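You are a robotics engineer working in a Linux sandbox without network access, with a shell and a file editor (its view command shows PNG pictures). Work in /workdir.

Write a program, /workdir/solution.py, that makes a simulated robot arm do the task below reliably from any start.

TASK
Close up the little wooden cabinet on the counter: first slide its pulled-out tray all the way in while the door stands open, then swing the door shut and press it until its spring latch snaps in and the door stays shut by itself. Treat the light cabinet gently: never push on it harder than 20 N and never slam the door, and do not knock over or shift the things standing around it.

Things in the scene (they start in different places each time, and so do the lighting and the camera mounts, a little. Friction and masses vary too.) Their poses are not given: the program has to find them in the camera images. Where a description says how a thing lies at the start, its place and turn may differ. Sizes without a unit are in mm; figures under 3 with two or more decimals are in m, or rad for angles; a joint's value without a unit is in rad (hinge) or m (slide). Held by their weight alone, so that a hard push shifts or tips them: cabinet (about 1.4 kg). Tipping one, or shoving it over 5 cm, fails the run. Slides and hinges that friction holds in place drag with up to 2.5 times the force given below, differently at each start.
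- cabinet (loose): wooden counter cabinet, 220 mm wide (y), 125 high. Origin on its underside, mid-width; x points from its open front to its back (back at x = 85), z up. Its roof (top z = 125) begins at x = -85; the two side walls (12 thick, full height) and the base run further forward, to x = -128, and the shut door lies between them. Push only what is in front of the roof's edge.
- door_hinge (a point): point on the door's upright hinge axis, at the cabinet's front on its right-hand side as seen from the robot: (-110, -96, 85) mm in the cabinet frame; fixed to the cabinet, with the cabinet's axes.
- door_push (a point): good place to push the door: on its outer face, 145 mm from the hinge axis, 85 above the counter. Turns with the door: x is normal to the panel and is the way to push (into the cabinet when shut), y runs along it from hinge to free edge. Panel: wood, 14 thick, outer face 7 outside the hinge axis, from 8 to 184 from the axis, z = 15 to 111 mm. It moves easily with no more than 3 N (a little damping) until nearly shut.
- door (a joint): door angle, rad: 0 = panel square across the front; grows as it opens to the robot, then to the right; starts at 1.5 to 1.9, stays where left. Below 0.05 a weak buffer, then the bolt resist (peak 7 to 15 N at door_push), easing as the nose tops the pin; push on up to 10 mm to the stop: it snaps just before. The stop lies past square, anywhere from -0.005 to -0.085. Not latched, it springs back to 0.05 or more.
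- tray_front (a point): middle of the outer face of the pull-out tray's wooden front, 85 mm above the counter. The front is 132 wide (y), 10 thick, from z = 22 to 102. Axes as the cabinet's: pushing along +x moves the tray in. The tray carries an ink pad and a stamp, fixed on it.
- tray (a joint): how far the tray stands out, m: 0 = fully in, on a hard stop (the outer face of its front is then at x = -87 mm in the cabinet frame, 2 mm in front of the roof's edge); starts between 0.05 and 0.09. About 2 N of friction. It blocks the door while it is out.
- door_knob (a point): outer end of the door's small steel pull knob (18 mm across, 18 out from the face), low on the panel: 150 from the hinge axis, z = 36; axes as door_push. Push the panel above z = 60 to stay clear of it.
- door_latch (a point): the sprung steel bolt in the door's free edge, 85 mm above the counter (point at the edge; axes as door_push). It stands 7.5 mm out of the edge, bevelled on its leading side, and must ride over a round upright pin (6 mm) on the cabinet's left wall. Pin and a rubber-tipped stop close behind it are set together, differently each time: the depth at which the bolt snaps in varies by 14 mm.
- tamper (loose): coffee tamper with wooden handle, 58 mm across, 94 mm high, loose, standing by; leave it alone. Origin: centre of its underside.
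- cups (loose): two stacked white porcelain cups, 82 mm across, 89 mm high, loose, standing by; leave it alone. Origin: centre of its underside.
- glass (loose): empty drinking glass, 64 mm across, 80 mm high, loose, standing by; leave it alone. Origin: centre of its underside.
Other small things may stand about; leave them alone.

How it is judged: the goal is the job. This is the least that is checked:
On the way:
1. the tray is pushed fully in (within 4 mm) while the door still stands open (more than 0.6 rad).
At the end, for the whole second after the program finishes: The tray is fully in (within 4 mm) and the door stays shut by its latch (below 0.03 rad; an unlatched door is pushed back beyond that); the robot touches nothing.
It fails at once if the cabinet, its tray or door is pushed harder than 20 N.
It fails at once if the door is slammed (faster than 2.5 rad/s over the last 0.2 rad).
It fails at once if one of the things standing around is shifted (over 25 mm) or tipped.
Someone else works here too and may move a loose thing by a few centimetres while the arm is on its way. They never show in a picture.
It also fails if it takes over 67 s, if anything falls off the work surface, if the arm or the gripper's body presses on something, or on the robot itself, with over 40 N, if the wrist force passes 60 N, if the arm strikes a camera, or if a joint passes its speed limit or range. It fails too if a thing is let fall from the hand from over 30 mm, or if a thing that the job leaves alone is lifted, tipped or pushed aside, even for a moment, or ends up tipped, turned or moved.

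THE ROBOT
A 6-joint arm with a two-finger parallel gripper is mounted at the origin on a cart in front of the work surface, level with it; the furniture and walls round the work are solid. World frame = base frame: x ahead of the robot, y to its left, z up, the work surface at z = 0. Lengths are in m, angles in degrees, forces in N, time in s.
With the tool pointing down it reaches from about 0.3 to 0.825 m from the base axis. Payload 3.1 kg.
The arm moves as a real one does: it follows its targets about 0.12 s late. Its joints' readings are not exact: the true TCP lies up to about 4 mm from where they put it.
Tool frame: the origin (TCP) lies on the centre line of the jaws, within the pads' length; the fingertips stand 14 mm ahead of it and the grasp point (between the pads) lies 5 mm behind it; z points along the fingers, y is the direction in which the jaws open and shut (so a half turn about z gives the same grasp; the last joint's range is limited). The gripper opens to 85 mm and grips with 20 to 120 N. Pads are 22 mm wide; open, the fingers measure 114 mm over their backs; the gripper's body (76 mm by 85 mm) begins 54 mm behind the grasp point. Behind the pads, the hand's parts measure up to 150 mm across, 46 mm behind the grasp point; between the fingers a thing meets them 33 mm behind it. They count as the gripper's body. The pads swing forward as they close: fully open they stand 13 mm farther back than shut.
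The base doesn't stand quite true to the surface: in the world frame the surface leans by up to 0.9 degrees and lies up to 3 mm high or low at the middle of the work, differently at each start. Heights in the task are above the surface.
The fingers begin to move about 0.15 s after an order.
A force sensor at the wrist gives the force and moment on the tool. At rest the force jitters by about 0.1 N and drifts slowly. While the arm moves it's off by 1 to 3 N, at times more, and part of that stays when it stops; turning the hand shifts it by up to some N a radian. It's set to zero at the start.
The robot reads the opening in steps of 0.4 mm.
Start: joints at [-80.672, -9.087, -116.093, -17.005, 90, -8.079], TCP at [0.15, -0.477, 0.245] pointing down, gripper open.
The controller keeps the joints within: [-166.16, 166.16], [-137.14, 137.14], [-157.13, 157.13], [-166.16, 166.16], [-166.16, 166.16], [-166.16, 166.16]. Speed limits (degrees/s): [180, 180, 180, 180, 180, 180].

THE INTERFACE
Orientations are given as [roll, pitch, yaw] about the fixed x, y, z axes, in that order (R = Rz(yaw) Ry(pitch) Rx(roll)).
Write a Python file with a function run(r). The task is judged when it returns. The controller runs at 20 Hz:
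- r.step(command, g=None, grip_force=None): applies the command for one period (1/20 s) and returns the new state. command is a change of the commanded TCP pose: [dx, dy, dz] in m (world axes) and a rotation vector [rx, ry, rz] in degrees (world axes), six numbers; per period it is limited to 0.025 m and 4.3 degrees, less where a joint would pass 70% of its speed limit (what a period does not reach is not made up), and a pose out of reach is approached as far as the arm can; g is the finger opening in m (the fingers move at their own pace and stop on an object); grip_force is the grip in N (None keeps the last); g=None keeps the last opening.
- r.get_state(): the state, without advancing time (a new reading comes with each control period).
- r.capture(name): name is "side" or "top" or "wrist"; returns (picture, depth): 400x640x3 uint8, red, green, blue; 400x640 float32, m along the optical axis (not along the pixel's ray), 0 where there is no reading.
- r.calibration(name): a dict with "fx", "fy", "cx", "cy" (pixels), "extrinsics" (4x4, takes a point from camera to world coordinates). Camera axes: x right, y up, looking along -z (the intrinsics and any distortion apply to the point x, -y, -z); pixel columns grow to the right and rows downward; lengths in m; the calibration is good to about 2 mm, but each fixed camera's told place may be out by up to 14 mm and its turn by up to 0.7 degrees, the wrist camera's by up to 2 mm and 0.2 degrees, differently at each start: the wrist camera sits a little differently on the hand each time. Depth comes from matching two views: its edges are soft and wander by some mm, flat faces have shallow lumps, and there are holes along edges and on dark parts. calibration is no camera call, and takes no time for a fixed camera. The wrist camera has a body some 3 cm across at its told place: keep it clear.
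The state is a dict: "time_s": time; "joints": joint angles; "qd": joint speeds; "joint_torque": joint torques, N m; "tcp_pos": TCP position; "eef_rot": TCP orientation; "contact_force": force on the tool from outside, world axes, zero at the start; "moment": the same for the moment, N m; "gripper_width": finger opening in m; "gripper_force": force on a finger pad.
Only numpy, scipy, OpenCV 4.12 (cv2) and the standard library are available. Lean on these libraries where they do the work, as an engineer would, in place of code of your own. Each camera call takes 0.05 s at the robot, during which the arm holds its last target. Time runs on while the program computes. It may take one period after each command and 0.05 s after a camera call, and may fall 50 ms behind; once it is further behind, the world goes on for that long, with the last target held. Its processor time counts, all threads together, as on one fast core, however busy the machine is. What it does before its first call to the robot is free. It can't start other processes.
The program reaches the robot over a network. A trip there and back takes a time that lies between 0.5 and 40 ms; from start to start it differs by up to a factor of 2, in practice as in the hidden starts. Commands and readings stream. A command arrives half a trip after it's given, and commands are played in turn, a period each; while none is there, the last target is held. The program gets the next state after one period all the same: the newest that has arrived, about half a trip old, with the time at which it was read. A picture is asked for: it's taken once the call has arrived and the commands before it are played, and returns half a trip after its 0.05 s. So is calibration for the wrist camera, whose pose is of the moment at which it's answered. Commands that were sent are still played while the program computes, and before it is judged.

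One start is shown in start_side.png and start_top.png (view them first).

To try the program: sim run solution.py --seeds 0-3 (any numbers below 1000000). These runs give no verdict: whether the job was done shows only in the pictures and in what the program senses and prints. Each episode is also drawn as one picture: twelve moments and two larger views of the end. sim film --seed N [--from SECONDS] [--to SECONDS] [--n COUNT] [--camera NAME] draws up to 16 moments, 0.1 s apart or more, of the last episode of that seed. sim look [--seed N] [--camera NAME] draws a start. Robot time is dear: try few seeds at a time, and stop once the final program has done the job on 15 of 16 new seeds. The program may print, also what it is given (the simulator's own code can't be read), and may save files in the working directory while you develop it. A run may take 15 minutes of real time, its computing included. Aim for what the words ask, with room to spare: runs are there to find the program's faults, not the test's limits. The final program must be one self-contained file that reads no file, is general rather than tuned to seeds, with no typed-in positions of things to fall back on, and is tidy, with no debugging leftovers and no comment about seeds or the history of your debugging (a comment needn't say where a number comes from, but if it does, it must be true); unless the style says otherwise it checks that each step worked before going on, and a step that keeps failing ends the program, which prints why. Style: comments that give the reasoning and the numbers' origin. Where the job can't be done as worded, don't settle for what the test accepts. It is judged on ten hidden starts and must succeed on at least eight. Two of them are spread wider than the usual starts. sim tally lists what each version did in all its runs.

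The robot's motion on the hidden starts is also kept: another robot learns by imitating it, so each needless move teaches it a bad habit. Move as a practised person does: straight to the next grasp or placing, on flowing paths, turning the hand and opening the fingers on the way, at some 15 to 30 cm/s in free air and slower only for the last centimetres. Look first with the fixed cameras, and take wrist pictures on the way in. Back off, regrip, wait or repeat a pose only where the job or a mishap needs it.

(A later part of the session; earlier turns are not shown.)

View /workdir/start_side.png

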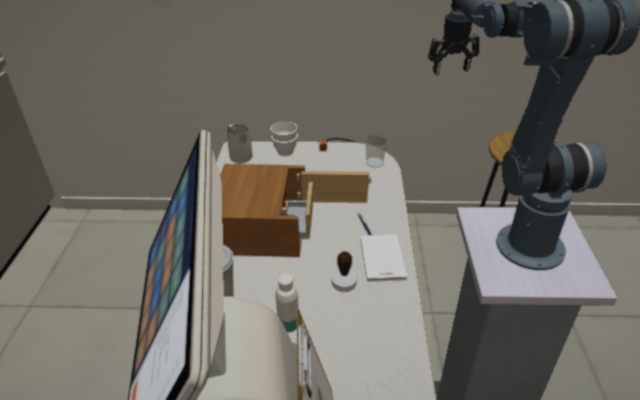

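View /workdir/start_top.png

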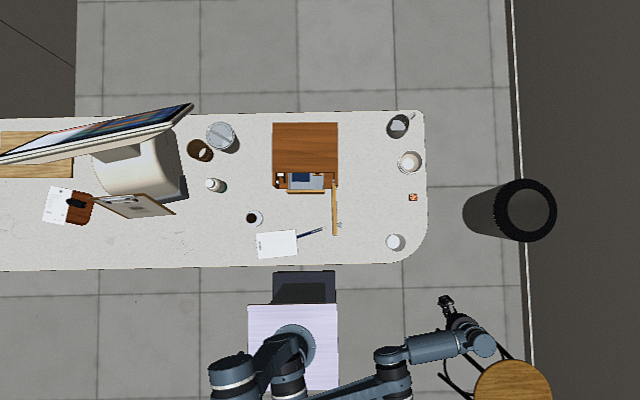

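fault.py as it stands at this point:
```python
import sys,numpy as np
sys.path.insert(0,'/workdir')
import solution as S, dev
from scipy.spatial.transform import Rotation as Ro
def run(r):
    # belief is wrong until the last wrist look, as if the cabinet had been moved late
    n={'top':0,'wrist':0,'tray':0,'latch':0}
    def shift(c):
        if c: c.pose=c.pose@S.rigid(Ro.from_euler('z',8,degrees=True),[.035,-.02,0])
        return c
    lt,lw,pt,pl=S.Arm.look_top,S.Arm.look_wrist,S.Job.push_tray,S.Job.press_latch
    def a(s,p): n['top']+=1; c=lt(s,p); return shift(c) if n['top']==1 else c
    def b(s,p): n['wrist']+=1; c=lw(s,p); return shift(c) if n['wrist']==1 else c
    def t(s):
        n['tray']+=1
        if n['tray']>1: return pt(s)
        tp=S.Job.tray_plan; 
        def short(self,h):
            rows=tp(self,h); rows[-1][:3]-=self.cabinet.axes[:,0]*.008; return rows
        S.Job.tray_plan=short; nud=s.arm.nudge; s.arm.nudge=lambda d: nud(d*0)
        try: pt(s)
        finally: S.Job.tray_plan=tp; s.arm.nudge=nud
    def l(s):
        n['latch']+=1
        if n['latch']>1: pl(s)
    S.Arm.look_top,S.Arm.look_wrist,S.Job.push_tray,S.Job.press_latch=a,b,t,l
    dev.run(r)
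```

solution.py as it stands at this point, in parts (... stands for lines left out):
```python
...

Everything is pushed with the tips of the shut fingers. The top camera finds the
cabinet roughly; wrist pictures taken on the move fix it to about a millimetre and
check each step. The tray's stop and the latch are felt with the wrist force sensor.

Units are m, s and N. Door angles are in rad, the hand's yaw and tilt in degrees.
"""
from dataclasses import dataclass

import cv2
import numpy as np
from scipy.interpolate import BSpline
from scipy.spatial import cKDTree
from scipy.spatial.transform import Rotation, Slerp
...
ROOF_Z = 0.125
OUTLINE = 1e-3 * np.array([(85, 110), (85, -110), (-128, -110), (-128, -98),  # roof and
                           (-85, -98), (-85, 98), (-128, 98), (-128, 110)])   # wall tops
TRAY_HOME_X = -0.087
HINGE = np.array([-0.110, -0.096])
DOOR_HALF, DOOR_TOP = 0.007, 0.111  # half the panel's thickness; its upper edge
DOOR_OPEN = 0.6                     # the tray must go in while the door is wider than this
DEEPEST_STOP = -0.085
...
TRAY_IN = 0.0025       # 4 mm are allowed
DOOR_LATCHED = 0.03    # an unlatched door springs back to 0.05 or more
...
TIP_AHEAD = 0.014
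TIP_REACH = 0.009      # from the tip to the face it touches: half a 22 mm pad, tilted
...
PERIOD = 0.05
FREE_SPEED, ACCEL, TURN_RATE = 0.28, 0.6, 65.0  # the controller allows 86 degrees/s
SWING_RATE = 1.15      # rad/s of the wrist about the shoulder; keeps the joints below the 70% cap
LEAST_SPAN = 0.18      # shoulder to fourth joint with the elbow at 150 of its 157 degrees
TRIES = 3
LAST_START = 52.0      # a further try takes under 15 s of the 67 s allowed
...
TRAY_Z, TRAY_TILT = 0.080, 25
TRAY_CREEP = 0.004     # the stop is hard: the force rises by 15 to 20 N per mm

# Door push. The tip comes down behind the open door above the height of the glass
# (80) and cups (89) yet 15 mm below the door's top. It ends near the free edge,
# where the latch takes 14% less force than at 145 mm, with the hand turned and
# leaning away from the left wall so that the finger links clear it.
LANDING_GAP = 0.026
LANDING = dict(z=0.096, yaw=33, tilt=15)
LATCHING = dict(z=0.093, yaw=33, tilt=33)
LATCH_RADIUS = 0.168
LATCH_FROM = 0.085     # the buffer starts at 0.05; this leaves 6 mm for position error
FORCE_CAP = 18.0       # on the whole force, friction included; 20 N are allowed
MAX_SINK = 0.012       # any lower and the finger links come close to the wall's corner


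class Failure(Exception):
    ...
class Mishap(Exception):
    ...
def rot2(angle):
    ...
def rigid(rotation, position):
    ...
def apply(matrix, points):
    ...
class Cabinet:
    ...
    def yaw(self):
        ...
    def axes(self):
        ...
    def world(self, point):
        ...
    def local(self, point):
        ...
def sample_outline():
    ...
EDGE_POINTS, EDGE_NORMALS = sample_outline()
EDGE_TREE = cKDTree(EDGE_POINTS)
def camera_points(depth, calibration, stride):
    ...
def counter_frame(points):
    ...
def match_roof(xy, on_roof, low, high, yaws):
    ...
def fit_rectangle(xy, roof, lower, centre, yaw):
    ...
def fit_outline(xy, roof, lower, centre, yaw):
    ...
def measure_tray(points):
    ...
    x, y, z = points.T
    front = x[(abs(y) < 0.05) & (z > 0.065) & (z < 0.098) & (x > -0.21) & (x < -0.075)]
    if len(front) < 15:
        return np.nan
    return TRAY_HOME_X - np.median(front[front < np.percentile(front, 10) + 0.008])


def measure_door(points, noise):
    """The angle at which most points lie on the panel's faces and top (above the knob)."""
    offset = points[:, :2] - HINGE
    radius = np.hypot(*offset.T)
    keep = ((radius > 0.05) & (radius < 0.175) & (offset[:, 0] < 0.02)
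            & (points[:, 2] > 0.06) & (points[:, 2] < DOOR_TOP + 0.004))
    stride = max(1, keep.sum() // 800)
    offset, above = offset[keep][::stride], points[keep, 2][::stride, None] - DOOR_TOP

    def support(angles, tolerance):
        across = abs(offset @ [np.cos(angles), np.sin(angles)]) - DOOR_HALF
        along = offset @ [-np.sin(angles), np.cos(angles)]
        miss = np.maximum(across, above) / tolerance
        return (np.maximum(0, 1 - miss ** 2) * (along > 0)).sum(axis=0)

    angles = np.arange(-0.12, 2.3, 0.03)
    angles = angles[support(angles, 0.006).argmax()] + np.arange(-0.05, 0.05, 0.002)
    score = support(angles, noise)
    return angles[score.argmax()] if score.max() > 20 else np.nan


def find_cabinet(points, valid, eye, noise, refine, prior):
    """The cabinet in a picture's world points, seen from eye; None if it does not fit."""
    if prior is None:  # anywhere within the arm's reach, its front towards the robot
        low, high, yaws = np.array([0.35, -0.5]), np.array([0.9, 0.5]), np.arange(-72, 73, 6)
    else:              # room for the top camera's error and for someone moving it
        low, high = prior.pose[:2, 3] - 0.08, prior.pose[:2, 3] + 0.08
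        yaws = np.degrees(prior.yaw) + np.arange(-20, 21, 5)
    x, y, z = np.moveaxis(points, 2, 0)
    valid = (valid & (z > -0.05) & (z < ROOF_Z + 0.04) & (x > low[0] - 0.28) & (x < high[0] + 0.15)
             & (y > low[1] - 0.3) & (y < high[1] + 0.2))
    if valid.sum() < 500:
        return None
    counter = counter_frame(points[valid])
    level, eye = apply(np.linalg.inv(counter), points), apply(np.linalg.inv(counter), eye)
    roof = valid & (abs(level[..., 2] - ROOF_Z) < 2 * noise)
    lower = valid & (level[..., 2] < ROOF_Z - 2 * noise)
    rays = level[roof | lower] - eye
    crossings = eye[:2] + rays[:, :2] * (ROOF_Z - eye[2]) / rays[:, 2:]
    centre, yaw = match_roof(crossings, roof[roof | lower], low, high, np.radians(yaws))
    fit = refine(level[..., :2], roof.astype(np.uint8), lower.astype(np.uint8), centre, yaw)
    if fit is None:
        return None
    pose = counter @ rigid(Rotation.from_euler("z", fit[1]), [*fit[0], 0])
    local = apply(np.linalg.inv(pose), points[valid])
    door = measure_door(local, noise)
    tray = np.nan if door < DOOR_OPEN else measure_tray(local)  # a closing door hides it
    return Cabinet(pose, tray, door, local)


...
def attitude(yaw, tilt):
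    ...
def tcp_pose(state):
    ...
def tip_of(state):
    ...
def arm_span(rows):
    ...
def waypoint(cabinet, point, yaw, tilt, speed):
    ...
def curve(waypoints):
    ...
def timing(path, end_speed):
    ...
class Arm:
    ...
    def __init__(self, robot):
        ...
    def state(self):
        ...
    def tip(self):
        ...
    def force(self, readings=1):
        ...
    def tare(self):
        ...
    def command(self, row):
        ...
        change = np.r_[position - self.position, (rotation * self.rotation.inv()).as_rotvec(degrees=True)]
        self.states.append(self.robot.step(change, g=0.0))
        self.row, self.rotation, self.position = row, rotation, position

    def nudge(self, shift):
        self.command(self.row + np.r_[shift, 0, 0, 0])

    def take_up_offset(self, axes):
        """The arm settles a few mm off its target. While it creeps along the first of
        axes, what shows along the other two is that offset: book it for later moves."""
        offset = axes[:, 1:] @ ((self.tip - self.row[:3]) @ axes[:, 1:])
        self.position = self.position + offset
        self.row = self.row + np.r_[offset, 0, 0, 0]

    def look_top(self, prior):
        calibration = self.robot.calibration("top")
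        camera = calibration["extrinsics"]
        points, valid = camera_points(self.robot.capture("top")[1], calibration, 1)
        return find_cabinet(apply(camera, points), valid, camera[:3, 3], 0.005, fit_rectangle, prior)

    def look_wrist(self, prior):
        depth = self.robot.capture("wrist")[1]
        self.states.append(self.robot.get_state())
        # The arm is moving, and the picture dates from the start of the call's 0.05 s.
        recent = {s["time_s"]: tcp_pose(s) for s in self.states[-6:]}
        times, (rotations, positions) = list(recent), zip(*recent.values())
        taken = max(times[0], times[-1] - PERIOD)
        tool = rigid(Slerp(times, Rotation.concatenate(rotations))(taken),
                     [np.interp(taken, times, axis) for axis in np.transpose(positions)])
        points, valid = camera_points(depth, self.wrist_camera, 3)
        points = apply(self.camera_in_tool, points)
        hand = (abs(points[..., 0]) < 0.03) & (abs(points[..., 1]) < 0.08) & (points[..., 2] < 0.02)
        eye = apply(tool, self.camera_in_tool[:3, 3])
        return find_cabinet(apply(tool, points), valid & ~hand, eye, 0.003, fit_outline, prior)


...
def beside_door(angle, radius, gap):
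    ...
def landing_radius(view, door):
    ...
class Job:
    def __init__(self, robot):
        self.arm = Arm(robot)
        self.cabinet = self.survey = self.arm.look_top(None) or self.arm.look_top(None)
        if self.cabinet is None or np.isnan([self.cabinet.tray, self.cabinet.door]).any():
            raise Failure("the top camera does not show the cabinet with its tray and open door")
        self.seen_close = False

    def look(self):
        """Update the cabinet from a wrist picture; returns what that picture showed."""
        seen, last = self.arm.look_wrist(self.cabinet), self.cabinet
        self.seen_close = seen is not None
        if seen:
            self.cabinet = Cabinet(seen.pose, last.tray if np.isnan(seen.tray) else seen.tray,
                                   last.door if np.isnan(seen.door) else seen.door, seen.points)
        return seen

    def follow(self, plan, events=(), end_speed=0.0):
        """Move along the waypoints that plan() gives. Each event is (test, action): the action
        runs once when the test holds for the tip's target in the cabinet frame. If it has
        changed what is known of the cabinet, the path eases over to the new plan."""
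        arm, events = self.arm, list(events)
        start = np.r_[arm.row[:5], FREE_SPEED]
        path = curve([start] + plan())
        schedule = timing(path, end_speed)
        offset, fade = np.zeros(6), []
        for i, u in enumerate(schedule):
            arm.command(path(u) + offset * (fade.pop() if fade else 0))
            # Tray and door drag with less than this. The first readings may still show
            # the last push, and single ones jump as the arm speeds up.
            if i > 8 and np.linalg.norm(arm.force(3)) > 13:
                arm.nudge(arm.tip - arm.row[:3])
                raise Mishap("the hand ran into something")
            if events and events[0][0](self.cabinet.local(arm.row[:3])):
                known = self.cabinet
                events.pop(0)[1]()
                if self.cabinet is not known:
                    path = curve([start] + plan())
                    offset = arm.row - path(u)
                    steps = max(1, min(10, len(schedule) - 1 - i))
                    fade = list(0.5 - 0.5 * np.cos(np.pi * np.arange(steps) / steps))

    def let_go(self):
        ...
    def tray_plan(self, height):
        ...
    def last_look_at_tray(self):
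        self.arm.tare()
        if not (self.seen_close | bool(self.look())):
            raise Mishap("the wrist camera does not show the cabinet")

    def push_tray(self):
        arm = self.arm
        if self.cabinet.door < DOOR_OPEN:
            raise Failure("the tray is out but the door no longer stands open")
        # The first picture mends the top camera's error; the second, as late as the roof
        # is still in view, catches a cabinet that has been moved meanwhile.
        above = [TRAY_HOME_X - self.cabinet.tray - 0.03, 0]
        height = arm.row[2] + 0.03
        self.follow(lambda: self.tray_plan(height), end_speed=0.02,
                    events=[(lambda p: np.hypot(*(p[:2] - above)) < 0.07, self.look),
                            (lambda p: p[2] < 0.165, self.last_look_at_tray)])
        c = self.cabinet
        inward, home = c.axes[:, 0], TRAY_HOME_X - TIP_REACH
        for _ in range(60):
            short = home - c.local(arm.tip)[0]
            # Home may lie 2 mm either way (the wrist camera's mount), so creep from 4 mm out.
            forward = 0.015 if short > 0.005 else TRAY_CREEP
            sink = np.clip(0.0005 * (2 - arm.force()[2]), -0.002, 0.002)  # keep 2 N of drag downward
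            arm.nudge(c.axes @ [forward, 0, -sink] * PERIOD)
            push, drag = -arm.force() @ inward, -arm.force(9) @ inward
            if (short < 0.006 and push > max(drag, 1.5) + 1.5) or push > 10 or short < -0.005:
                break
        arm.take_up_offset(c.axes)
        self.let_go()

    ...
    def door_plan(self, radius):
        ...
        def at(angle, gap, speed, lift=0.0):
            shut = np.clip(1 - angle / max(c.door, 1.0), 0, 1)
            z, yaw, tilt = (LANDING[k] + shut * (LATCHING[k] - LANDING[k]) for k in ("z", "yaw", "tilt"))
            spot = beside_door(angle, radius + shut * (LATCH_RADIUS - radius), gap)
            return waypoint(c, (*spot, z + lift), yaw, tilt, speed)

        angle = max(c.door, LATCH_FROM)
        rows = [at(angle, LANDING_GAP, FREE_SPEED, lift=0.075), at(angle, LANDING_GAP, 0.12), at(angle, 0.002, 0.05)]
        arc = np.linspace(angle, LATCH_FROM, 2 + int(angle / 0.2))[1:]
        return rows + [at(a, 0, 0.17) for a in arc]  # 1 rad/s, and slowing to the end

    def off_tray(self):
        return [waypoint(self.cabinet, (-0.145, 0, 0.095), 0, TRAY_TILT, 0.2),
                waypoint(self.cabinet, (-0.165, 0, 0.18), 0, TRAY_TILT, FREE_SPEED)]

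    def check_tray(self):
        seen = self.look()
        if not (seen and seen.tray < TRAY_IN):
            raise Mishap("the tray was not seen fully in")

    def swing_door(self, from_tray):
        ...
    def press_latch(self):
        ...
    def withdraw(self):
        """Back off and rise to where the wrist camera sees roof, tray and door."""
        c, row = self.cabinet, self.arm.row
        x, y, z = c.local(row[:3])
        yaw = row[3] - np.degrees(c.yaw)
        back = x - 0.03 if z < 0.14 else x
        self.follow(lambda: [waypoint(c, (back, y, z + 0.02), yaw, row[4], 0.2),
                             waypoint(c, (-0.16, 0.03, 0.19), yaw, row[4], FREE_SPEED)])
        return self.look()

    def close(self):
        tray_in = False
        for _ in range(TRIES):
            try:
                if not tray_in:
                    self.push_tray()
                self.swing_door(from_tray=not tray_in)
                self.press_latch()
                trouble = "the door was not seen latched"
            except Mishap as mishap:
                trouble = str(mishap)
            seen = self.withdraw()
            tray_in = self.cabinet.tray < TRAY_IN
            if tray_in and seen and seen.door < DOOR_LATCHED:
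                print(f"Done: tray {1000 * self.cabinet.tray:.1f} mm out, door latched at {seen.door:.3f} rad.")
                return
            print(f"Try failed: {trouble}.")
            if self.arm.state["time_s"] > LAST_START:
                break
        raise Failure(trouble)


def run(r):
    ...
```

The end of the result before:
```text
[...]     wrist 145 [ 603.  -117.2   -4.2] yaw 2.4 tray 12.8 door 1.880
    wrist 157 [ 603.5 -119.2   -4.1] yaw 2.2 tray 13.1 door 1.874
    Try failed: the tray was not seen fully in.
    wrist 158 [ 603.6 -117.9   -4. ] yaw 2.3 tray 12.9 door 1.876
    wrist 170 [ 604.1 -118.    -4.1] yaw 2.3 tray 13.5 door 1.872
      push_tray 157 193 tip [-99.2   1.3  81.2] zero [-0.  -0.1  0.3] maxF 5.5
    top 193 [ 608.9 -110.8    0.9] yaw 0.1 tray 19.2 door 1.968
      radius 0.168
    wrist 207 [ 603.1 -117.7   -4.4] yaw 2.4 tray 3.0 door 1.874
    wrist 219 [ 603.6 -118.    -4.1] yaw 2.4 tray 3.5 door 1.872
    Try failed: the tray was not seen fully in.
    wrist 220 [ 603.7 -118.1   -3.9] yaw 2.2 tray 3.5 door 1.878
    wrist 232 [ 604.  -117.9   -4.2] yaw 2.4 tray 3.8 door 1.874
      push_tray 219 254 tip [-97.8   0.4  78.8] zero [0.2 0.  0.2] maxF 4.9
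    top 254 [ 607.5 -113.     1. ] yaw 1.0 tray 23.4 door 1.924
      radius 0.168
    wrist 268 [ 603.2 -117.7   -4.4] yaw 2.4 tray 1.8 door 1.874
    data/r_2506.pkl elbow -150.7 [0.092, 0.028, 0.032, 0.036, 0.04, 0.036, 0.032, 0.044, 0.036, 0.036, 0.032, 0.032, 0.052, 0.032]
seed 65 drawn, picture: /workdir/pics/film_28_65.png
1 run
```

```bash
cd /workdir; python3 - <<'E'
s=open('solution.py').read()
def rep(a,b):
    global s
    assert s.count(a)==1,a
    s=s.replace(a,b)
a=s.index("def measure_door");b=s.index("    if prior is None:  # anywhere")
s=s[:a]+'''def measure_door(points, sight):
    """The angle at which most points lie on the panel. It is picked out by its upper edge,
    which is higher than the tray's, and then set finely by its faces (above the knob)."""
    offset = points[:, :2] - HINGE
    radius, above = np.hypot(*offset.T), points[:, 2] - DOOR_TOP
    in_sweep = (radius > 0.05) & (radius < 0.175) & (offset[:, 0] < 0.02) & (above < 0.004)

    def best(angles, drop, tolerance):
        chosen = np.flatnonzero(in_sweep & (above > -drop))
        chosen = chosen[::1 + len(chosen) // 1000]
        across = abs(offset[chosen] @ [np.cos(angles), np.sin(angles)]) - DOOR_HALF
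        along = offset[chosen] @ [-np.sin(angles), np.cos(angles)]
        miss = np.maximum(across, above[chosen, None]) / tolerance
        score = (np.maximum(0, 1 - miss ** 2) * (along > 0)).sum(axis=0)
        return angles[score.argmax()] if score.max() > 20 else np.nan

    rough = best(np.arange(-0.12, 2.3, 0.03), sight.edge_drop, 0.006)
    return best(rough + np.arange(-0.07, 0.07, 0.002), 0.05, sight.noise)


# What each camera's depth is good for: how rough it is, how far below its true
# height a thin upright edge may read, and the way of fitting the roof that suits it.
Sight = namedtuple("Sight", "noise edge_drop refine")
FROM_TOP = Sight(0.005, 0.03, fit_rectangle)
FROM_WRIST = Sight(0.003, 0.005, fit_outline)


def find_cabinet(points, valid, eye, sight, prior):
    """The cabinet in a picture's world points, seen from eye; None if it does not fit."""
'''+s[b:]
rep("from dataclasses","from collections import namedtuple\nfrom dataclasses")
rep("ROOF_Z) < 2 * noise","ROOF_Z) < 2 * sight.noise");rep("ROOF_Z - 2 * noise","ROOF_Z - 2 * sight.noise")
rep("fit = refine(","fit = sight.refine(");rep("measure_door(local, noise)","measure_door(local, sight)")
rep("0.005, fit_rectangle, prior","FROM_TOP, prior");rep("0.003, fit_outline, prior","FROM_WRIST, prior")
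rep('''        for _ in range(60):
''','''        # The stop shows as a rise above the tray's drag. A push too short to measure
        # that drag must allow for the most it can be, 5 N.
        least_drag = 5 if c.tray < 0.025 else 1.5
        for _ in range(round(4 / PERIOD)):
''')
rep("max(drag, 1.5) + 1.5","max(drag, least_drag) + 1.5")
open('solution.py','w').write(s)
E
sed -i 's/rec.log\[i:\]/rec.log[i-1:]/' dev.py
python3 - <<'E'
import pickle,glob,numpy as np,solution as S
n=0
for f in sorted(glob.glob('data/r_*.pkl')):
    d=pickle.load(open(f,'rb'))
    if len(d)<4: continue
    for a,c,i,t in d[2]:
        k=S.find_cabinet(a[0],a[1],a[2],S.FROM_TOP if a[3]==.005 else S.FROM_WRIST,a[5]); n+=1
        if k is None or not abs(k.door-c.door)<(.05 if a[3]==.005 else .005): print(f,i,a[3],c.door,k and (k.door,k.tray))
print(n)
E
sim run fault.py --seeds 65
```

```text
data/r_1415.pkl 107 0.005 1.7479999999999998 (np.float64(1.652), np.float64(0.013791186579828946))
data/r_2506.pkl 43 0.003 0.35000000000000003 (np.float64(1.8759999999999997), np.float64(0.07327355024452925))
112
seed 65: ran (23.59 s)
  peaks (forces smoothed over 0.04 s; joint_speed as a share of its limit): {'wrist_N': 14.0, 'joint_speed': 0.46}
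  printed:
    top 0 [ 6.108e+02 -1.128e+02  6.000e-01] yaw 1.0 tray 66.5 door 1.926
    wrist 33 [ 603.1 -116.8   -4.7] yaw 2.6 tray 73.8 door 1.876
    wrist 43 [ 603.8 -118.1   -3.4] yaw 2.3 tray 73.3 door 1.876
      push_tray 0 153 tip [-109.5   -6.1   85.1] zero [ 0.8 -0.1  1. ] maxF 1.1
    top 153 [ 610.6 -112.     0.8] yaw -0.5 tray 14.0 door 1.982
      radius 0.168
    wrist 166 [ 603.1 -117.5   -4.4] yaw 2.4 tray 12.7 door 1.874
    wrist 178 [ 603.7 -118.4   -4.1] yaw 2.3 tray 13.0 door 1.874
    Try failed: the tray was not seen fully in.
    wrist 179 [ 603.7 -118.1   -4. ] yaw 2.2 tray 12.8 door 1.874
    wrist 191 [ 603.6 -117.5   -3.3] yaw 2.4 tray 13.3 door 1.872
      push_tray 178 234 tip [-95.3   1.7  80.7] zero [-0.  -0.5  0.2] maxF 11.0
    top 234 [ 609.2 -113.1    1. ] yaw -0.3 tray 20.2 door 1.966
      radius 0.168
    wrist 248 [ 603.1 -117.7   -4.4] yaw 2.3 tray 0.1 door 1.874
      press_latch 320 320 tip [-148.    69.3   94.3] zero [ 0.2 -0.1  0.5] maxF 1.1
    wrist 337 [ 604.  -117.9   -4.5] yaw 2.1 tray nan door 0.094
    Try failed: the door was not seen latched.
      press_latch 359 412 tip [-121.7   70.9   90.1] zero [-0.1 -0.3  1.1] maxF 13.1
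    wrist 430 [ 604.2 -117.3   -4.6] yaw 2.2 tray nan door -0.012
    Done: tray 0.1 mm out, door latched at -0.012 rad.
    data/r_2549.pkl elbow -150.6 [0.084, 0.028, 0.032, 0.064, 0.036, 0.036, 0.04, 0.02, 0.056, 0.036, 0.032, 0.024]
seed 65 drawn, picture: /workdir/pics/film_29_65.png
1 run
```

```bash
cd /workdir; python3 - <<'E'
s=open('solution.py').read()
def rep(a,b):
    global s
    assert s.count(a)==1,a
    s=s.replace(a,b)
rep('''        back = x - 0.03 if z < 0.14 else x
        self.follow(lambda: [waypoint(c, (back, y, z + 0.02), yaw, row[4], 0.2),
                             waypoint(c, (-0.16, 0.03, 0.19), yaw, row[4], FREE_SPEED)])
''','''        clear = [(x - 0.03, y, z + 0.015), (x - 0.035, y, 0.17)] if z < 0.14 else []
        self.follow(lambda: [waypoint(c, point, yaw, row[4], FREE_SPEED) for point in clear + [(-0.16, 0.04, 0.19)]])
''')
rep('''                arm.nudge(arm.tip - arm.row[:3])
''','''                arm.halt()
''')
rep('''    def take_up_offset''','''    def halt(self):
        """Bring the target, which runs ahead, back to where the hand is."""
        lead = self.row[:3] - self.tip
        for _ in range(4):  # in parts small enough for the controller's limits
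            self.nudge(-lead / 4)

    def take_up_offset''')
rep('''        self.seen_close = seen is not None
        if seen:
''','''        if seen:
            self.seen_close = True
''')
rep('''        if not (self.seen_close | bool(self.look())):
''','''        self.look()
        if not self.seen_close:
''')
rep("        self.seen_close = False\n","        self.seen_close = False  # the top camera alone may be 3 cm out: too rough to push by\n")
rep('''        self.cabinet = self.survey = self.arm.look_top(None) or self.arm.look_top(None)
        if self.cabinet is None or np.isnan([self.cabinet.tray, self.cabinet.door]).any():
            raise''','''        for _ in range(TRIES):
            self.cabinet = self.survey = self.arm.look_top(None)
            if self.cabinet and np.isfinite([self.cabinet.tray, self.cabinet.door]).all():
                break
        else:
            raise''')
rep("LANDING = dict(z=0.096, yaw=33, tilt=15)\nLATCHING = dict(z=0.093, yaw=33, tilt=33)\n","DOOR_YAW = 33\nLANDING_Z, LANDING_TILT = 0.096, 15\nLATCH_Z, LATCH_TILT = 0.093, 33\n")
rep('''            z, yaw, tilt = (LANDING[k] + shut * (LATCHING[k] - LANDING[k]) for k in ("z", "yaw", "tilt"))
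            spot = beside_door(angle, radius + shut * (LATCH_RADIUS - radius), gap)
            return waypoint(c, (*spot, z + lift), yaw, tilt, speed)
''','''            out, z, tilt = ((1 - shut) * np.array([radius, LANDING_Z, LANDING_TILT])
                            + shut * np.array([LATCH_RADIUS, LATCH_Z, LATCH_TILT]))
            return waypoint(c, (*beside_door(angle, out, gap), z + lift), DOOR_YAW, tilt, speed)
''')
rep('''    def close(self):
''','''    def close(self):
        """Do the job; after a mishap, look and take it up again from what is seen."""
''')
rep('''    def off_tray(self):
''','''    def off_tray(self):
        """Back from under the roof's edge and up above the door."""
''')
open('solution.py','w').write(s)
E
sed -n '1,75p;290,$p' solution.py; awk 'length>120' solution.py
```

```text
"""Close the counter cabinet: push its tray in, swing the door shut, latch it.

Everything is pushed with the tips of the shut fingers. The top camera finds the
cabinet roughly; wrist pictures taken on the move fix it to about a millimetre and
check each step. The tray's stop and the latch are felt with the wrist force sensor.

Units are m, s and N. Door angles are in rad, the hand's yaw and tilt in degrees.
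"""
from collections import namedtuple
from dataclasses import dataclass

import cv2
import numpy as np
from scipy.interpolate import BSpline
from scipy.spatial import cKDTree
from scipy.spatial.transform import Rotation, Slerp

cv2.setNumThreads(1)  # all threads' time is charged, so more of them gain nothing

# The cabinet in its own frame, from the task's description.
ROOF_Z = 0.125
OUTLINE = 1e-3 * np.array([(85, 110), (85, -110), (-128, -110), (-128, -98),  # roof and
                           (-85, -98), (-85, 98), (-128, 98), (-128, 110)])   # wall tops
TRAY_HOME_X = -0.087
HINGE = np.array([-0.110, -0.096])
DOOR_HALF, DOOR_TOP = 0.007, 0.111  # half the panel's thickness; its upper edge
DOOR_OPEN = 0.6                     # the tray must go in while the door is wider than this
DEEPEST_STOP = -0.085

# What passes as done, as the wrist camera reads it.
TRAY_IN = 0.0025       # 4 mm are allowed
DOOR_LATCHED = 0.03    # an unlatched door springs back to 0.05 or more

# The hand. "Tip" is the middle of the fingertips' end, 14 mm ahead of the TCP.
TIP_AHEAD = 0.014
TIP_REACH = 0.009      # from the tip to the face it touches: half a 22 mm pad, tilted

# Pace.
PERIOD = 0.05
FREE_SPEED, ACCEL, TURN_RATE = 0.28, 0.6, 65.0  # the controller allows 86 degrees/s
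SWING_RATE = 1.15      # rad/s of the wrist about the shoulder; keeps the joints below the 70% cap
LEAST_SPAN = 0.18      # shoulder to fourth joint with the elbow at 150 of its 157 degrees
TRIES = 3
LAST_START = 52.0      # a further try takes under 15 s of the 67 s allowed

# Tray push: centred, well below the front's top edge (z = 102), and tilted so that
# the finger links clear the roof's edge by about 1 cm.
TRAY_Z, TRAY_TILT = 0.080, 25
TRAY_CREEP = 0.004     # the stop is hard: the force rises by 15 to 20 N per mm

# Door push. The tip comes down behind the open door above the height of the glass
# (80) and cups (89) yet 15 mm below the door's top. It ends near the free edge,
# where the latch takes 14% less force than at 145 mm, with the hand turned and
# leaning away from the left wall so that the finger links clear it.
LANDING_GAP = 0.026
DOOR_YAW = 33
LANDING_Z, LANDING_TILT = 0.096, 15
LATCH_Z, LATCH_TILT = 0.093, 33
LATCH_RADIUS = 0.168
LATCH_FROM = 0.085     # the buffer starts at 0.05; this leaves 6 mm for position error
FORCE_CAP = 18.0       # on the whole force, friction included; 20 N are allowed
MAX_SINK = 0.012       # any lower and the finger links come close to the wall's corner


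class Failure(Exception):
    """The job cannot go on; the message says why."""


class Mishap(Exception):
    """A step went wrong in a way that another try may put right."""


def rot2(angle):
    c, s = np.cos(angle), np.sin(angle)
    return np.array([[c, -s], [s, c]])
    fitted to the robot's joint and TCP readings."""
    hand, wrist_link, sideways, shoulder = 0.2185, 0.2077, 0.0703, [0, 0, 0.2342]
    yaw, tilt = np.radians(rows[:, 3:5]).T
    fingers = np.c_[np.sin(tilt) * np.cos(yaw), np.sin(tilt) * np.sin(yaw), -np.cos(tilt)]
    wrist = rows[:, :3] - (hand + TIP_AHEAD) * fingers
    base = np.arctan2(wrist[:, 1], wrist[:, 0]) - np.arcsin(sideways / np.hypot(wrist[:, 0], wrist[:, 1]))
    axis = np.c_[-np.sin(base), np.cos(base), np.zeros_like(base)]
    link = np.cross(fingers, axis)
    return wrist - wrist_link * link / np.linalg.norm(link, axis=1, keepdims=True) - sideways * axis - shoulder


def waypoint(cabinet, point, yaw, tilt, speed):
    """A row from a point and yaw in the cabinet frame. Tilting draws the wrist towards the
    base, so close to the robot the hand tilts only as far as the elbow can fold."""
    tilts = np.arange(tilt, -10, -1.0)
    rows = np.tile(np.r_[cabinet.world(point), np.degrees(cabinet.yaw) + yaw, 0, speed], (len(tilts), 1))
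    rows[:, 4] = tilts
    return rows[np.minimum(np.linalg.norm(arm_span(rows), axis=1), LEAST_SPAN).argmax()]


def curve(waypoints):
    """A path over 0..1 from the first waypoint to the last that rounds the corners between."""
    degree = min(2, len(waypoints) - 1)
    knots = np.r_[[0] * degree, np.linspace(0, 1, len(waypoints) - degree + 1), [1] * degree]
    return BSpline(knots, np.array(waypoints), degree)


def timing(path, end_speed):
    """The path's parameter for each period, keeping to the limits on speeds and acceleration."""
    u = np.linspace(0, 1, 200)
    rows = path(u)
    legs = np.diff(rows, axis=0)
    length = np.linalg.norm(legs[:, :3], axis=1) + 1e-9
    bend = np.linalg.norm(np.diff(legs[:, :3] / length[:, None], axis=0), axis=1) / length[1:] + 1e-9
    turn = np.linalg.norm(legs[1:, 3:5], axis=1) / length[1:] + 1e-9
    span = arm_span(rows[1:])
    swing = np.linalg.norm(np.diff(span, axis=0), axis=1) / np.linalg.norm(span[1:], axis=1) / length[1:] + 1e-9
    limits = [rows[1:-1, 5], np.sqrt(ACCEL / bend), TURN_RATE / turn, SWING_RATE / swing]
    speed = np.r_[0, np.min(limits, axis=0), end_speed]
    for i in range(len(length)):
        speed[i + 1] = min(speed[i + 1], np.sqrt(speed[i] ** 2 + 2 * ACCEL * length[i]))
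    for i in reversed(range(len(length))):
        speed[i] = min(speed[i], np.sqrt(speed[i + 1] ** 2 + 2 * ACCEL * length[i]))
    time = np.r_[0, np.cumsum(2 * length / (speed[1:] + speed[:-1]))]
    steps = max(1, round(time[-1] / PERIOD))
    return np.interp(np.linspace(0, time[-1], steps + 1)[1:], time, u)


class Arm:
    """The robot: commands as waypoint rows, force readings and pictures."""

    def __init__(self, robot):
        self.robot = robot
        self.wrist_camera = robot.calibration("wrist")
        self.states = [robot.get_state()]
        self.rotation, self.position = tcp_pose(self.state)  # the last commanded pose
        self.camera_in_tool = np.linalg.inv(rigid(*tcp_pose(self.state))) @ self.wrist_camera["extrinsics"]
        self.row = np.r_[self.tip, self.state["eef_rot"][2], 0, FREE_SPEED]
        self.zero = np.zeros(3)

    @property
    def state(self):
        return self.states[-1]

    @property
    def tip(self):
        return tip_of(self.state)

    def force(self, readings=1):
        return np.median([s["contact_force"] for s in self.states[-readings:]], axis=0) - self.zero

    def tare(self):
        """Turning the hand shifts the force sensor's zero; call this in free air."""
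        self.zero = self.zero + self.force(9)

    def command(self, row):
        rotation = attitude(*row[3:5])
        position = row[:3] - rotation.apply([0, 0, TIP_AHEAD])
        change = np.r_[position - self.position, (rotation * self.rotation.inv()).as_rotvec(degrees=True)]
        self.states.append(self.robot.step(change, g=0.0))
        self.row, self.rotation, self.position = row, rotation, position

    def nudge(self, shift):
        self.command(self.row + np.r_[shift, 0, 0, 0])

    def halt(self):
        """Bring the target, which runs ahead, back to where the hand is."""
        lead = self.row[:3] - self.tip
        for _ in range(4):  # in parts small enough for the controller's limits
            self.nudge(-lead / 4)

    def take_up_offset(self, axes):
        """The arm settles a few mm off its target. While it creeps along the first of
        axes, what shows along the other two is that offset: book it for later moves."""
        offset = axes[:, 1:] @ ((self.tip - self.row[:3]) @ axes[:, 1:])
        self.position = self.position + offset
        self.row = self.row + np.r_[offset, 0, 0, 0]

    def look_top(self, prior):
        calibration = self.robot.calibration("top")
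        camera = calibration["extrinsics"]
        points, valid = camera_points(self.robot.capture("top")[1], calibration, 1)
        return find_cabinet(apply(camera, points), valid, camera[:3, 3], FROM_TOP, prior)

    def look_wrist(self, prior):
        depth = self.robot.capture("wrist")[1]
        self.states.append(self.robot.get_state())
        # The arm is moving, and the picture dates from the start of the call's 0.05 s.
        recent = {s["time_s"]: tcp_pose(s) for s in self.states[-6:]}
        times, (rotations, positions) = list(recent), zip(*recent.values())
        taken = max(times[0], times[-1] - PERIOD)
        tool = rigid(Slerp(times, Rotation.concatenate(rotations))(taken),
                     [np.interp(taken, times, axis) for axis in np.transpose(positions)])
        points, valid = camera_points(depth, self.wrist_camera, 3)
        points = apply(self.camera_in_tool, points)
        hand = (abs(points[..., 0]) < 0.03) & (abs(points[..., 1]) < 0.08) & (points[..., 2] < 0.02)
        eye = apply(tool, self.camera_in_tool[:3, 3])
        return find_cabinet(apply(tool, points), valid & ~hand, eye, FROM_WRIST, prior)


# ------------------------------------------------------------------------- the job

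def beside_door(angle, radius, gap):
    """Where the tip stands (x, y in the cabinet frame) when it is gap off the door's outer face."""
    return HINGE + rot2(angle) @ [-DOOR_HALF - TIP_REACH - gap, radius]


def landing_radius(view, door):
    """How far from the hinge to come down behind the door, clear of things standing there."""
    offset = view.points[:, :2] - HINGE
    behind = -offset @ [np.cos(door), np.sin(door)] > 0.03  # beyond the panel and its knob
    tall = view.points[:, 2] > 0.04                          # soft edges make thin rims read low
    things = view.points[behind & tall & (offset[:, 0] < -0.03), :2]
    # Best first. Nearer the hinge the door takes more force, and the tip has to slide
    # outwards along it later; both tend to twist the cabinet.
    radii = np.array([LATCH_RADIUS, 0.15, 0.13, 0.11])
    if len(things) < 3:
        return radii[0]
    spots = [beside_door(door, radius, LANDING_GAP) for radius in radii]
    room = cKDTree(things).query(spots, k=3)[0][:, -1]  # the third nearest: strays don't count
    return radii[np.minimum(room, 0.035).argmax()]      # 35 mm is twice the fingers' half-width


class Job:
    def __init__(self, robot):
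        self.arm = Arm(robot)
        for _ in range(TRIES):
            self.cabinet = self.survey = self.arm.look_top(None)
            if self.cabinet and np.isfinite([self.cabinet.tray, self.cabinet.door]).all():
                break
        else:
            raise Failure("the top camera does not show the cabinet with its tray and open door")
        self.seen_close = False  # the top camera alone may be 3 cm out: too rough to push by

    def look(self):
        """Update the cabinet from a wrist picture; returns what that picture showed."""
        seen, last = self.arm.look_wrist(self.cabinet), self.cabinet
        if seen:
            self.seen_close = True
            self.cabinet = Cabinet(seen.pose, last.tray if np.isnan(seen.tray) else seen.tray,
                                   last.door if np.isnan(seen.door) else seen.door, seen.points)
        return seen

    def follow(self, plan, events=(), end_speed=0.0):
        """Move along the waypoints that plan() gives. Each event is (test, action): the action
        runs once when the test holds for the tip's target in the cabinet frame. If it has
        changed what is known of the cabinet, the path eases over to the new plan."""
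        arm, events = self.arm, list(events)
        start = np.r_[arm.row[:5], FREE_SPEED]
        path = curve([start] + plan())
        schedule = timing(path, end_speed)
        offset, fade = np.zeros(6), []
        for i, u in enumerate(schedule):
            arm.command(path(u) + offset * (fade.pop() if fade else 0))
            # Tray and door drag with less than this. The first readings may still show
            # the last push, and single ones jump as the arm speeds up.
            if i > 8 and np.linalg.norm(arm.force(3)) > 13:
                arm.halt()
                raise Mishap("the hand ran into something")
            if events and events[0][0](self.cabinet.local(arm.row[:3])):
                known = self.cabinet
                events.pop(0)[1]()
                if self.cabinet is not known:
                    path = curve([start] + plan())
                    offset = arm.row - path(u)
                    steps = max(1, min(10, len(schedule) - 1 - i))
                    fade = list(0.5 - 0.5 * np.cos(np.pi * np.arange(steps) / steps))

    def let_go(self):
        """The arm lags its target; stepping back at once keeps it from pressing on."""
        self.arm.nudge(-0.002 * self.cabinet.axes[:, 0])

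    # ---- tray

    def tray_plan(self, height):
        """Over the door, down in front of the tray, and on until it is nearly home. The tip
        sinks a little as it pushes, so that its friction holds the cabinet down."""
        c = self.cabinet
        touch = TRAY_HOME_X - c.tray - TIP_REACH
        return [waypoint(c, (touch - 0.015, 0, height), 0, TRAY_TILT, FREE_SPEED),
                waypoint(c, (touch - 0.035, 0, TRAY_Z + 0.004), 0, TRAY_TILT, 0.15),
                waypoint(c, (touch - 0.005, 0, TRAY_Z + 0.003), 0, TRAY_TILT, 0.05),
                waypoint(c, (max(touch, TRAY_HOME_X - TIP_REACH - 0.006), 0, TRAY_Z), 0, TRAY_TILT, 0.12)]

    def last_look_at_tray(self):
        self.arm.tare()
        self.look()
        if not self.seen_close:
            raise Mishap("the wrist camera does not show the cabinet")

    def push_tray(self):
        arm = self.arm
        if self.cabinet.door < DOOR_OPEN:
            raise Failure("the tray is out but the door no longer stands open")
        # The first picture mends the top camera's error; the second, as late as the roof
        # is still in view, catches a cabinet that has been moved meanwhile.
        above = [TRAY_HOME_X - self.cabinet.tray - 0.03, 0]
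        height = arm.row[2] + 0.03
        self.follow(lambda: self.tray_plan(height), end_speed=0.02,
                    events=[(lambda p: np.hypot(*(p[:2] - above)) < 0.07, self.look),
                            (lambda p: p[2] < 0.165, self.last_look_at_tray)])
        c = self.cabinet
        inward, home = c.axes[:, 0], TRAY_HOME_X - TIP_REACH
        # The stop shows as a rise above the tray's drag. A push too short to measure
        # that drag must allow for the most it can be, 5 N.
        least_drag = 5 if c.tray < 0.025 else 1.5
        for _ in range(round(4 / PERIOD)):
            short = home - c.local(arm.tip)[0]
            # Home may lie 2 mm either way (the wrist camera's mount), so creep from 4 mm out.
            forward = 0.015 if short > 0.005 else TRAY_CREEP
            sink = np.clip(0.0005 * (2 - arm.force()[2]), -0.002, 0.002)  # keep 2 N of drag downward
            arm.nudge(c.axes @ [forward, 0, -sink] * PERIOD)
            push, drag = -arm.force() @ inward, -arm.force(9) @ inward
            if (short < 0.006 and push > max(drag, least_drag) + 1.5) or push > 10 or short < -0.005:
                break
        arm.take_up_offset(c.axes)
        self.let_go()

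    # ---- door

    def door_plan(self, radius):
        """Up from the tray and over the door, down behind it, and round with it until nearly shut."""
        c = self.cabinet

        def at(angle, gap, speed, lift=0.0):
            shut = np.clip(1 - angle / max(c.door, 1.0), 0, 1)
            out, z, tilt = ((1 - shut) * np.array([radius, LANDING_Z, LANDING_TILT])
                            + shut * np.array([LATCH_RADIUS, LATCH_Z, LATCH_TILT]))
            return waypoint(c, (*beside_door(angle, out, gap), z + lift), DOOR_YAW, tilt, speed)

        angle = max(c.door, LATCH_FROM)
        rows = [at(angle, LANDING_GAP, FREE_SPEED, lift=0.075), at(angle, LANDING_GAP, 0.12), at(angle, 0.002, 0.05)]
        arc = np.linspace(angle, LATCH_FROM, 2 + int(angle / 0.2))[1:]
        return rows + [at(a, 0, 0.17) for a in arc]  # 1 rad/s, and slowing to the end

    def off_tray(self):
        """Back from under the roof's edge and up above the door."""
        return [waypoint(self.cabinet, (-0.145, 0, 0.095), 0, TRAY_TILT, 0.2),
                waypoint(self.cabinet, (-0.165, 0, 0.18), 0, TRAY_TILT, FREE_SPEED)]

    def check_tray(self):
        seen = self.look()
        if not (seen and seen.tray < TRAY_IN):
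            raise Mishap("the tray was not seen fully in")

    def swing_door(self, from_tray):
        radius = LATCH_RADIUS
        if self.cabinet.door > DOOR_OPEN:
            # A fresh top picture, as the things behind the door may have been moved.
            self.survey = self.arm.look_top(self.cabinet) or self.survey
            radius = landing_radius(self.survey, self.cabinet.door)
        events = [(lambda p: p[2] < 0.125, self.arm.tare)]
        if from_tray:
            events.insert(0, (lambda p: p[2] > 0.15, self.check_tray))
        self.follow(lambda: (self.off_tray() if from_tray else []) + self.door_plan(radius), events, 0.02)

    def press_latch(self):
        """Press the door over its bolt and on to the stop, by feel.

        As measured, the force goes: buffer (3 to 5 N), the bolt's hump (about 4 mm long),
        a dip to nearly nothing, and the stop 8 to 9 mm past the hump's peak. The hump can
        exceed the cabinet's grip on the counter (5 to 10 N), so the fingertips also drag
        downwards on the door, which loads the cabinet and holds it in place."""
        arm, c = self.arm, self.cabinet
        deepest = beside_door(DEEPEST_STOP, LATCH_RADIUS, 0)[0] + 0.01  # the swing may have turned the cabinet
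        slack_x = peak_x = c.local(arm.tip)[0]
        peak, eased, sunk = 0.0, False, 0.0
        for _ in range(round(8 / PERIOD)):
            force, x = arm.force() @ c.axes, c.local(arm.tip)[0]
            push, side, down = -force[0], force[1], force[2]
            total = np.linalg.norm(force)
            if not eased:
                if push > peak:
                    peak, peak_x = push, x
                eased = peak > 4.5 and push < min(peak - 2, max(4, 0.45 * peak))
            if push < 5:
                slack_x = x
            at_stop = eased and (x > peak_x + 0.0115 or (x > peak_x + 0.006 and push > 6))
            sliding = not eased and x > slack_x + 0.011
            if at_stop or sliding or x > deepest or total > FORCE_CAP:
                break
            # Slow down towards the cap. The gains suit the measured stiffness (about 9 N/mm
            # forward, 2 to 5 N/mm downward) and the arm's lag.
            forward = 0.012 if total < 2.5 else min(0.0005 * (FORCE_CAP - total), 0.008)
            if eased:
                sink = 0.0
            elif push < 3.5:
                sink = 0.003  # takes up the joints' play before the drag is needed
            else:
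                # Drag nearly as hard as the push, within what the cap leaves, and wait for it to build.
                lack = min(0.9 * push, np.sqrt(max(0, (FORCE_CAP - 2) ** 2 - push ** 2))) - down
                sink = np.clip(0.0009 * lack, -0.005, 0.005)
                forward *= np.clip(1.25 - lack / 4, 0.35, 1)
            sink = min(sink, (MAX_SINK - sunk) / PERIOD)
            sunk += sink * PERIOD
            arm.nudge(c.axes @ [forward, 0.0003 * side, -sink] * PERIOD)
        self.let_go()

    def withdraw(self):
        """Back off and rise to where the wrist camera sees roof, tray and door."""
        c, row = self.cabinet, self.arm.row
        x, y, z = c.local(row[:3])
        yaw = row[3] - np.degrees(c.yaw)
        clear = [(x - 0.03, y, z + 0.015), (x - 0.035, y, 0.17)] if z < 0.14 else []
        self.follow(lambda: [waypoint(c, point, yaw, row[4], FREE_SPEED) for point in clear + [(-0.16, 0.04, 0.19)]])
        return self.look()

    def close(self):
        """Do the job; after a mishap, look and take it up again from what is seen."""
        tray_in = False
        for _ in range(TRIES):
            try:
                if not tray_in:
                    self.push_tray()
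                self.swing_door(from_tray=not tray_in)
                self.press_latch()
                trouble = "the door was not seen latched"
            except Mishap as mishap:
                trouble = str(mishap)
            seen = self.withdraw()
            tray_in = self.cabinet.tray < TRAY_IN
            if tray_in and seen and seen.door < DOOR_LATCHED:
                print(f"Done: tray {1000 * self.cabinet.tray:.1f} mm out, door latched at {seen.door:.3f} rad.")
                return
            print(f"Try failed: {trouble}.")
            if self.arm.state["time_s"] > LAST_START:
                break
        raise Failure(trouble)


def run(r):
    try:
        Job(r).close()
    except (Failure, Mishap) as why:
        print(f"Giving up: {why}.")
```

```bash
cd /workdir; python3 - <<'E'
s=open('solution.py').read()
def rep(a,b):
    global s
    assert s.count(a)==1,a
    s=s.replace(a,b)
rep('''door_plan(self, radius):
        """Up from the tray and over the door, down behind it, and round with it until nearly shut."""''','''door_plan(self, radius, arc_points):
        """Over the door, down behind it, and round with it until nearly shut."""''')
rep("2 + int(angle / 0.2))[1:]","arc_points + 1)[1:]")
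rep('''        self.follow(lambda: (self.off_tray() if from_tray else []) + self.door_plan(radius), events, 0.02)
''','''        arc_points = 1 + int(abs(self.cabinet.door) / 0.2)  # fixed here, so that a new plan keeps its timing
        self.follow(lambda: (self.off_tray() if from_tray else []) + self.door_plan(radius, arc_points),
                    events, end_speed=0.02)
''')
rep("LAST_START = 52.0      # a further try takes under 15 s of the 67 s allowed","LAST_START = 44.0      # a slow try can take some 20 s of the 67 s allowed")
rep("so creep from 4 mm out","so creep from 5 mm out")
rep("fix it to about a millimetre and","fix it to a few millimetres and")
rep("rises by 15 to 20 N per mm","rises by some 15 N per mm")
rep("except (Failure, Mishap) as why","except Failure as why")
open('solution.py','w').write(s)
E
sim run solution.py --seeds 100-107
```

```text
seed 100: ran (16.38 s)
  peaks (forces smoothed over 0.04 s; joint_speed as a share of its limit): {'wrist_N': 14.86, 'joint_speed': 0.44}
  printed:
    Done: tray -0.0 mm out, door latched at -0.048 rad.
seed 101: ran (16.16 s)
  peaks (forces smoothed over 0.04 s; joint_speed as a share of its limit): {'wrist_N': 14.38, 'joint_speed': 0.48}
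  printed:
    Done: tray 0.1 mm out, door latched at -0.056 rad.
seed 102: ran (16.16 s)
  peaks (forces smoothed over 0.04 s; joint_speed as a share of its limit): {'wrist_N': 15.49, 'joint_speed': 0.47}
  printed:
    Done: tray 0.0 mm out, door latched at -0.056 rad.
seed 103: ran (15.46 s)
  peaks (forces smoothed over 0.04 s; joint_speed as a share of its limit): {'wrist_N': 15.61, 'joint_speed': 0.47}
  printed:
    Done: tray -0.1 mm out, door latched at -0.014 rad.
seed 104: ran (15.86 s)
  peaks (forces smoothed over 0.04 s; joint_speed as a share of its limit): {'wrist_N': 14.07, 'joint_speed': 0.48}
  printed:
    Done: tray 0.2 mm out, door latched at -0.042 rad.
seed 105: ran (16.32 s)
  peaks (forces smoothed over 0.04 s; joint_speed as a share of its limit): {'wrist_N': 16.3, 'joint_speed': 0.47}
  printed:
    Done: tray 0.2 mm out, door latched at -0.054 rad.
seed 106: ran (15.72 s)
  peaks (forces smoothed over 0.04 s; joint_speed as a share of its limit): {'wrist_N': 14.61, 'joint_speed': 0.42}
  printed:
    Done: tray 0.2 mm out, door latched at -0.014 rad.
seed 107: ran (14.47 s)
  peaks (forces smoothed over 0.04 s; joint_speed as a share of its limit): {'wrist_N': 14.99, 'joint_speed': 0.45}
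  printed:
    Done: tray -0.0 mm out, door latched at -0.024 rad.
seed 100 drawn, picture: /workdir/pics/film_37_100.png
seed 101 drawn, picture: /workdir/pics/film_37_101.png
seed 102 drawn, picture: /workdir/pics/film_37_102.png
seed 103 drawn, picture: /workdir/pics/film_37_103.png
seed 104 drawn, picture: /workdir/pics/film_37_104.png
seed 105 drawn, picture: /workdir/pics/film_37_105.png
seed 106 drawn, picture: /workdir/pics/film_37_106.png
seed 107 drawn, picture: /workdir/pics/film_37_107.png
8 run
```

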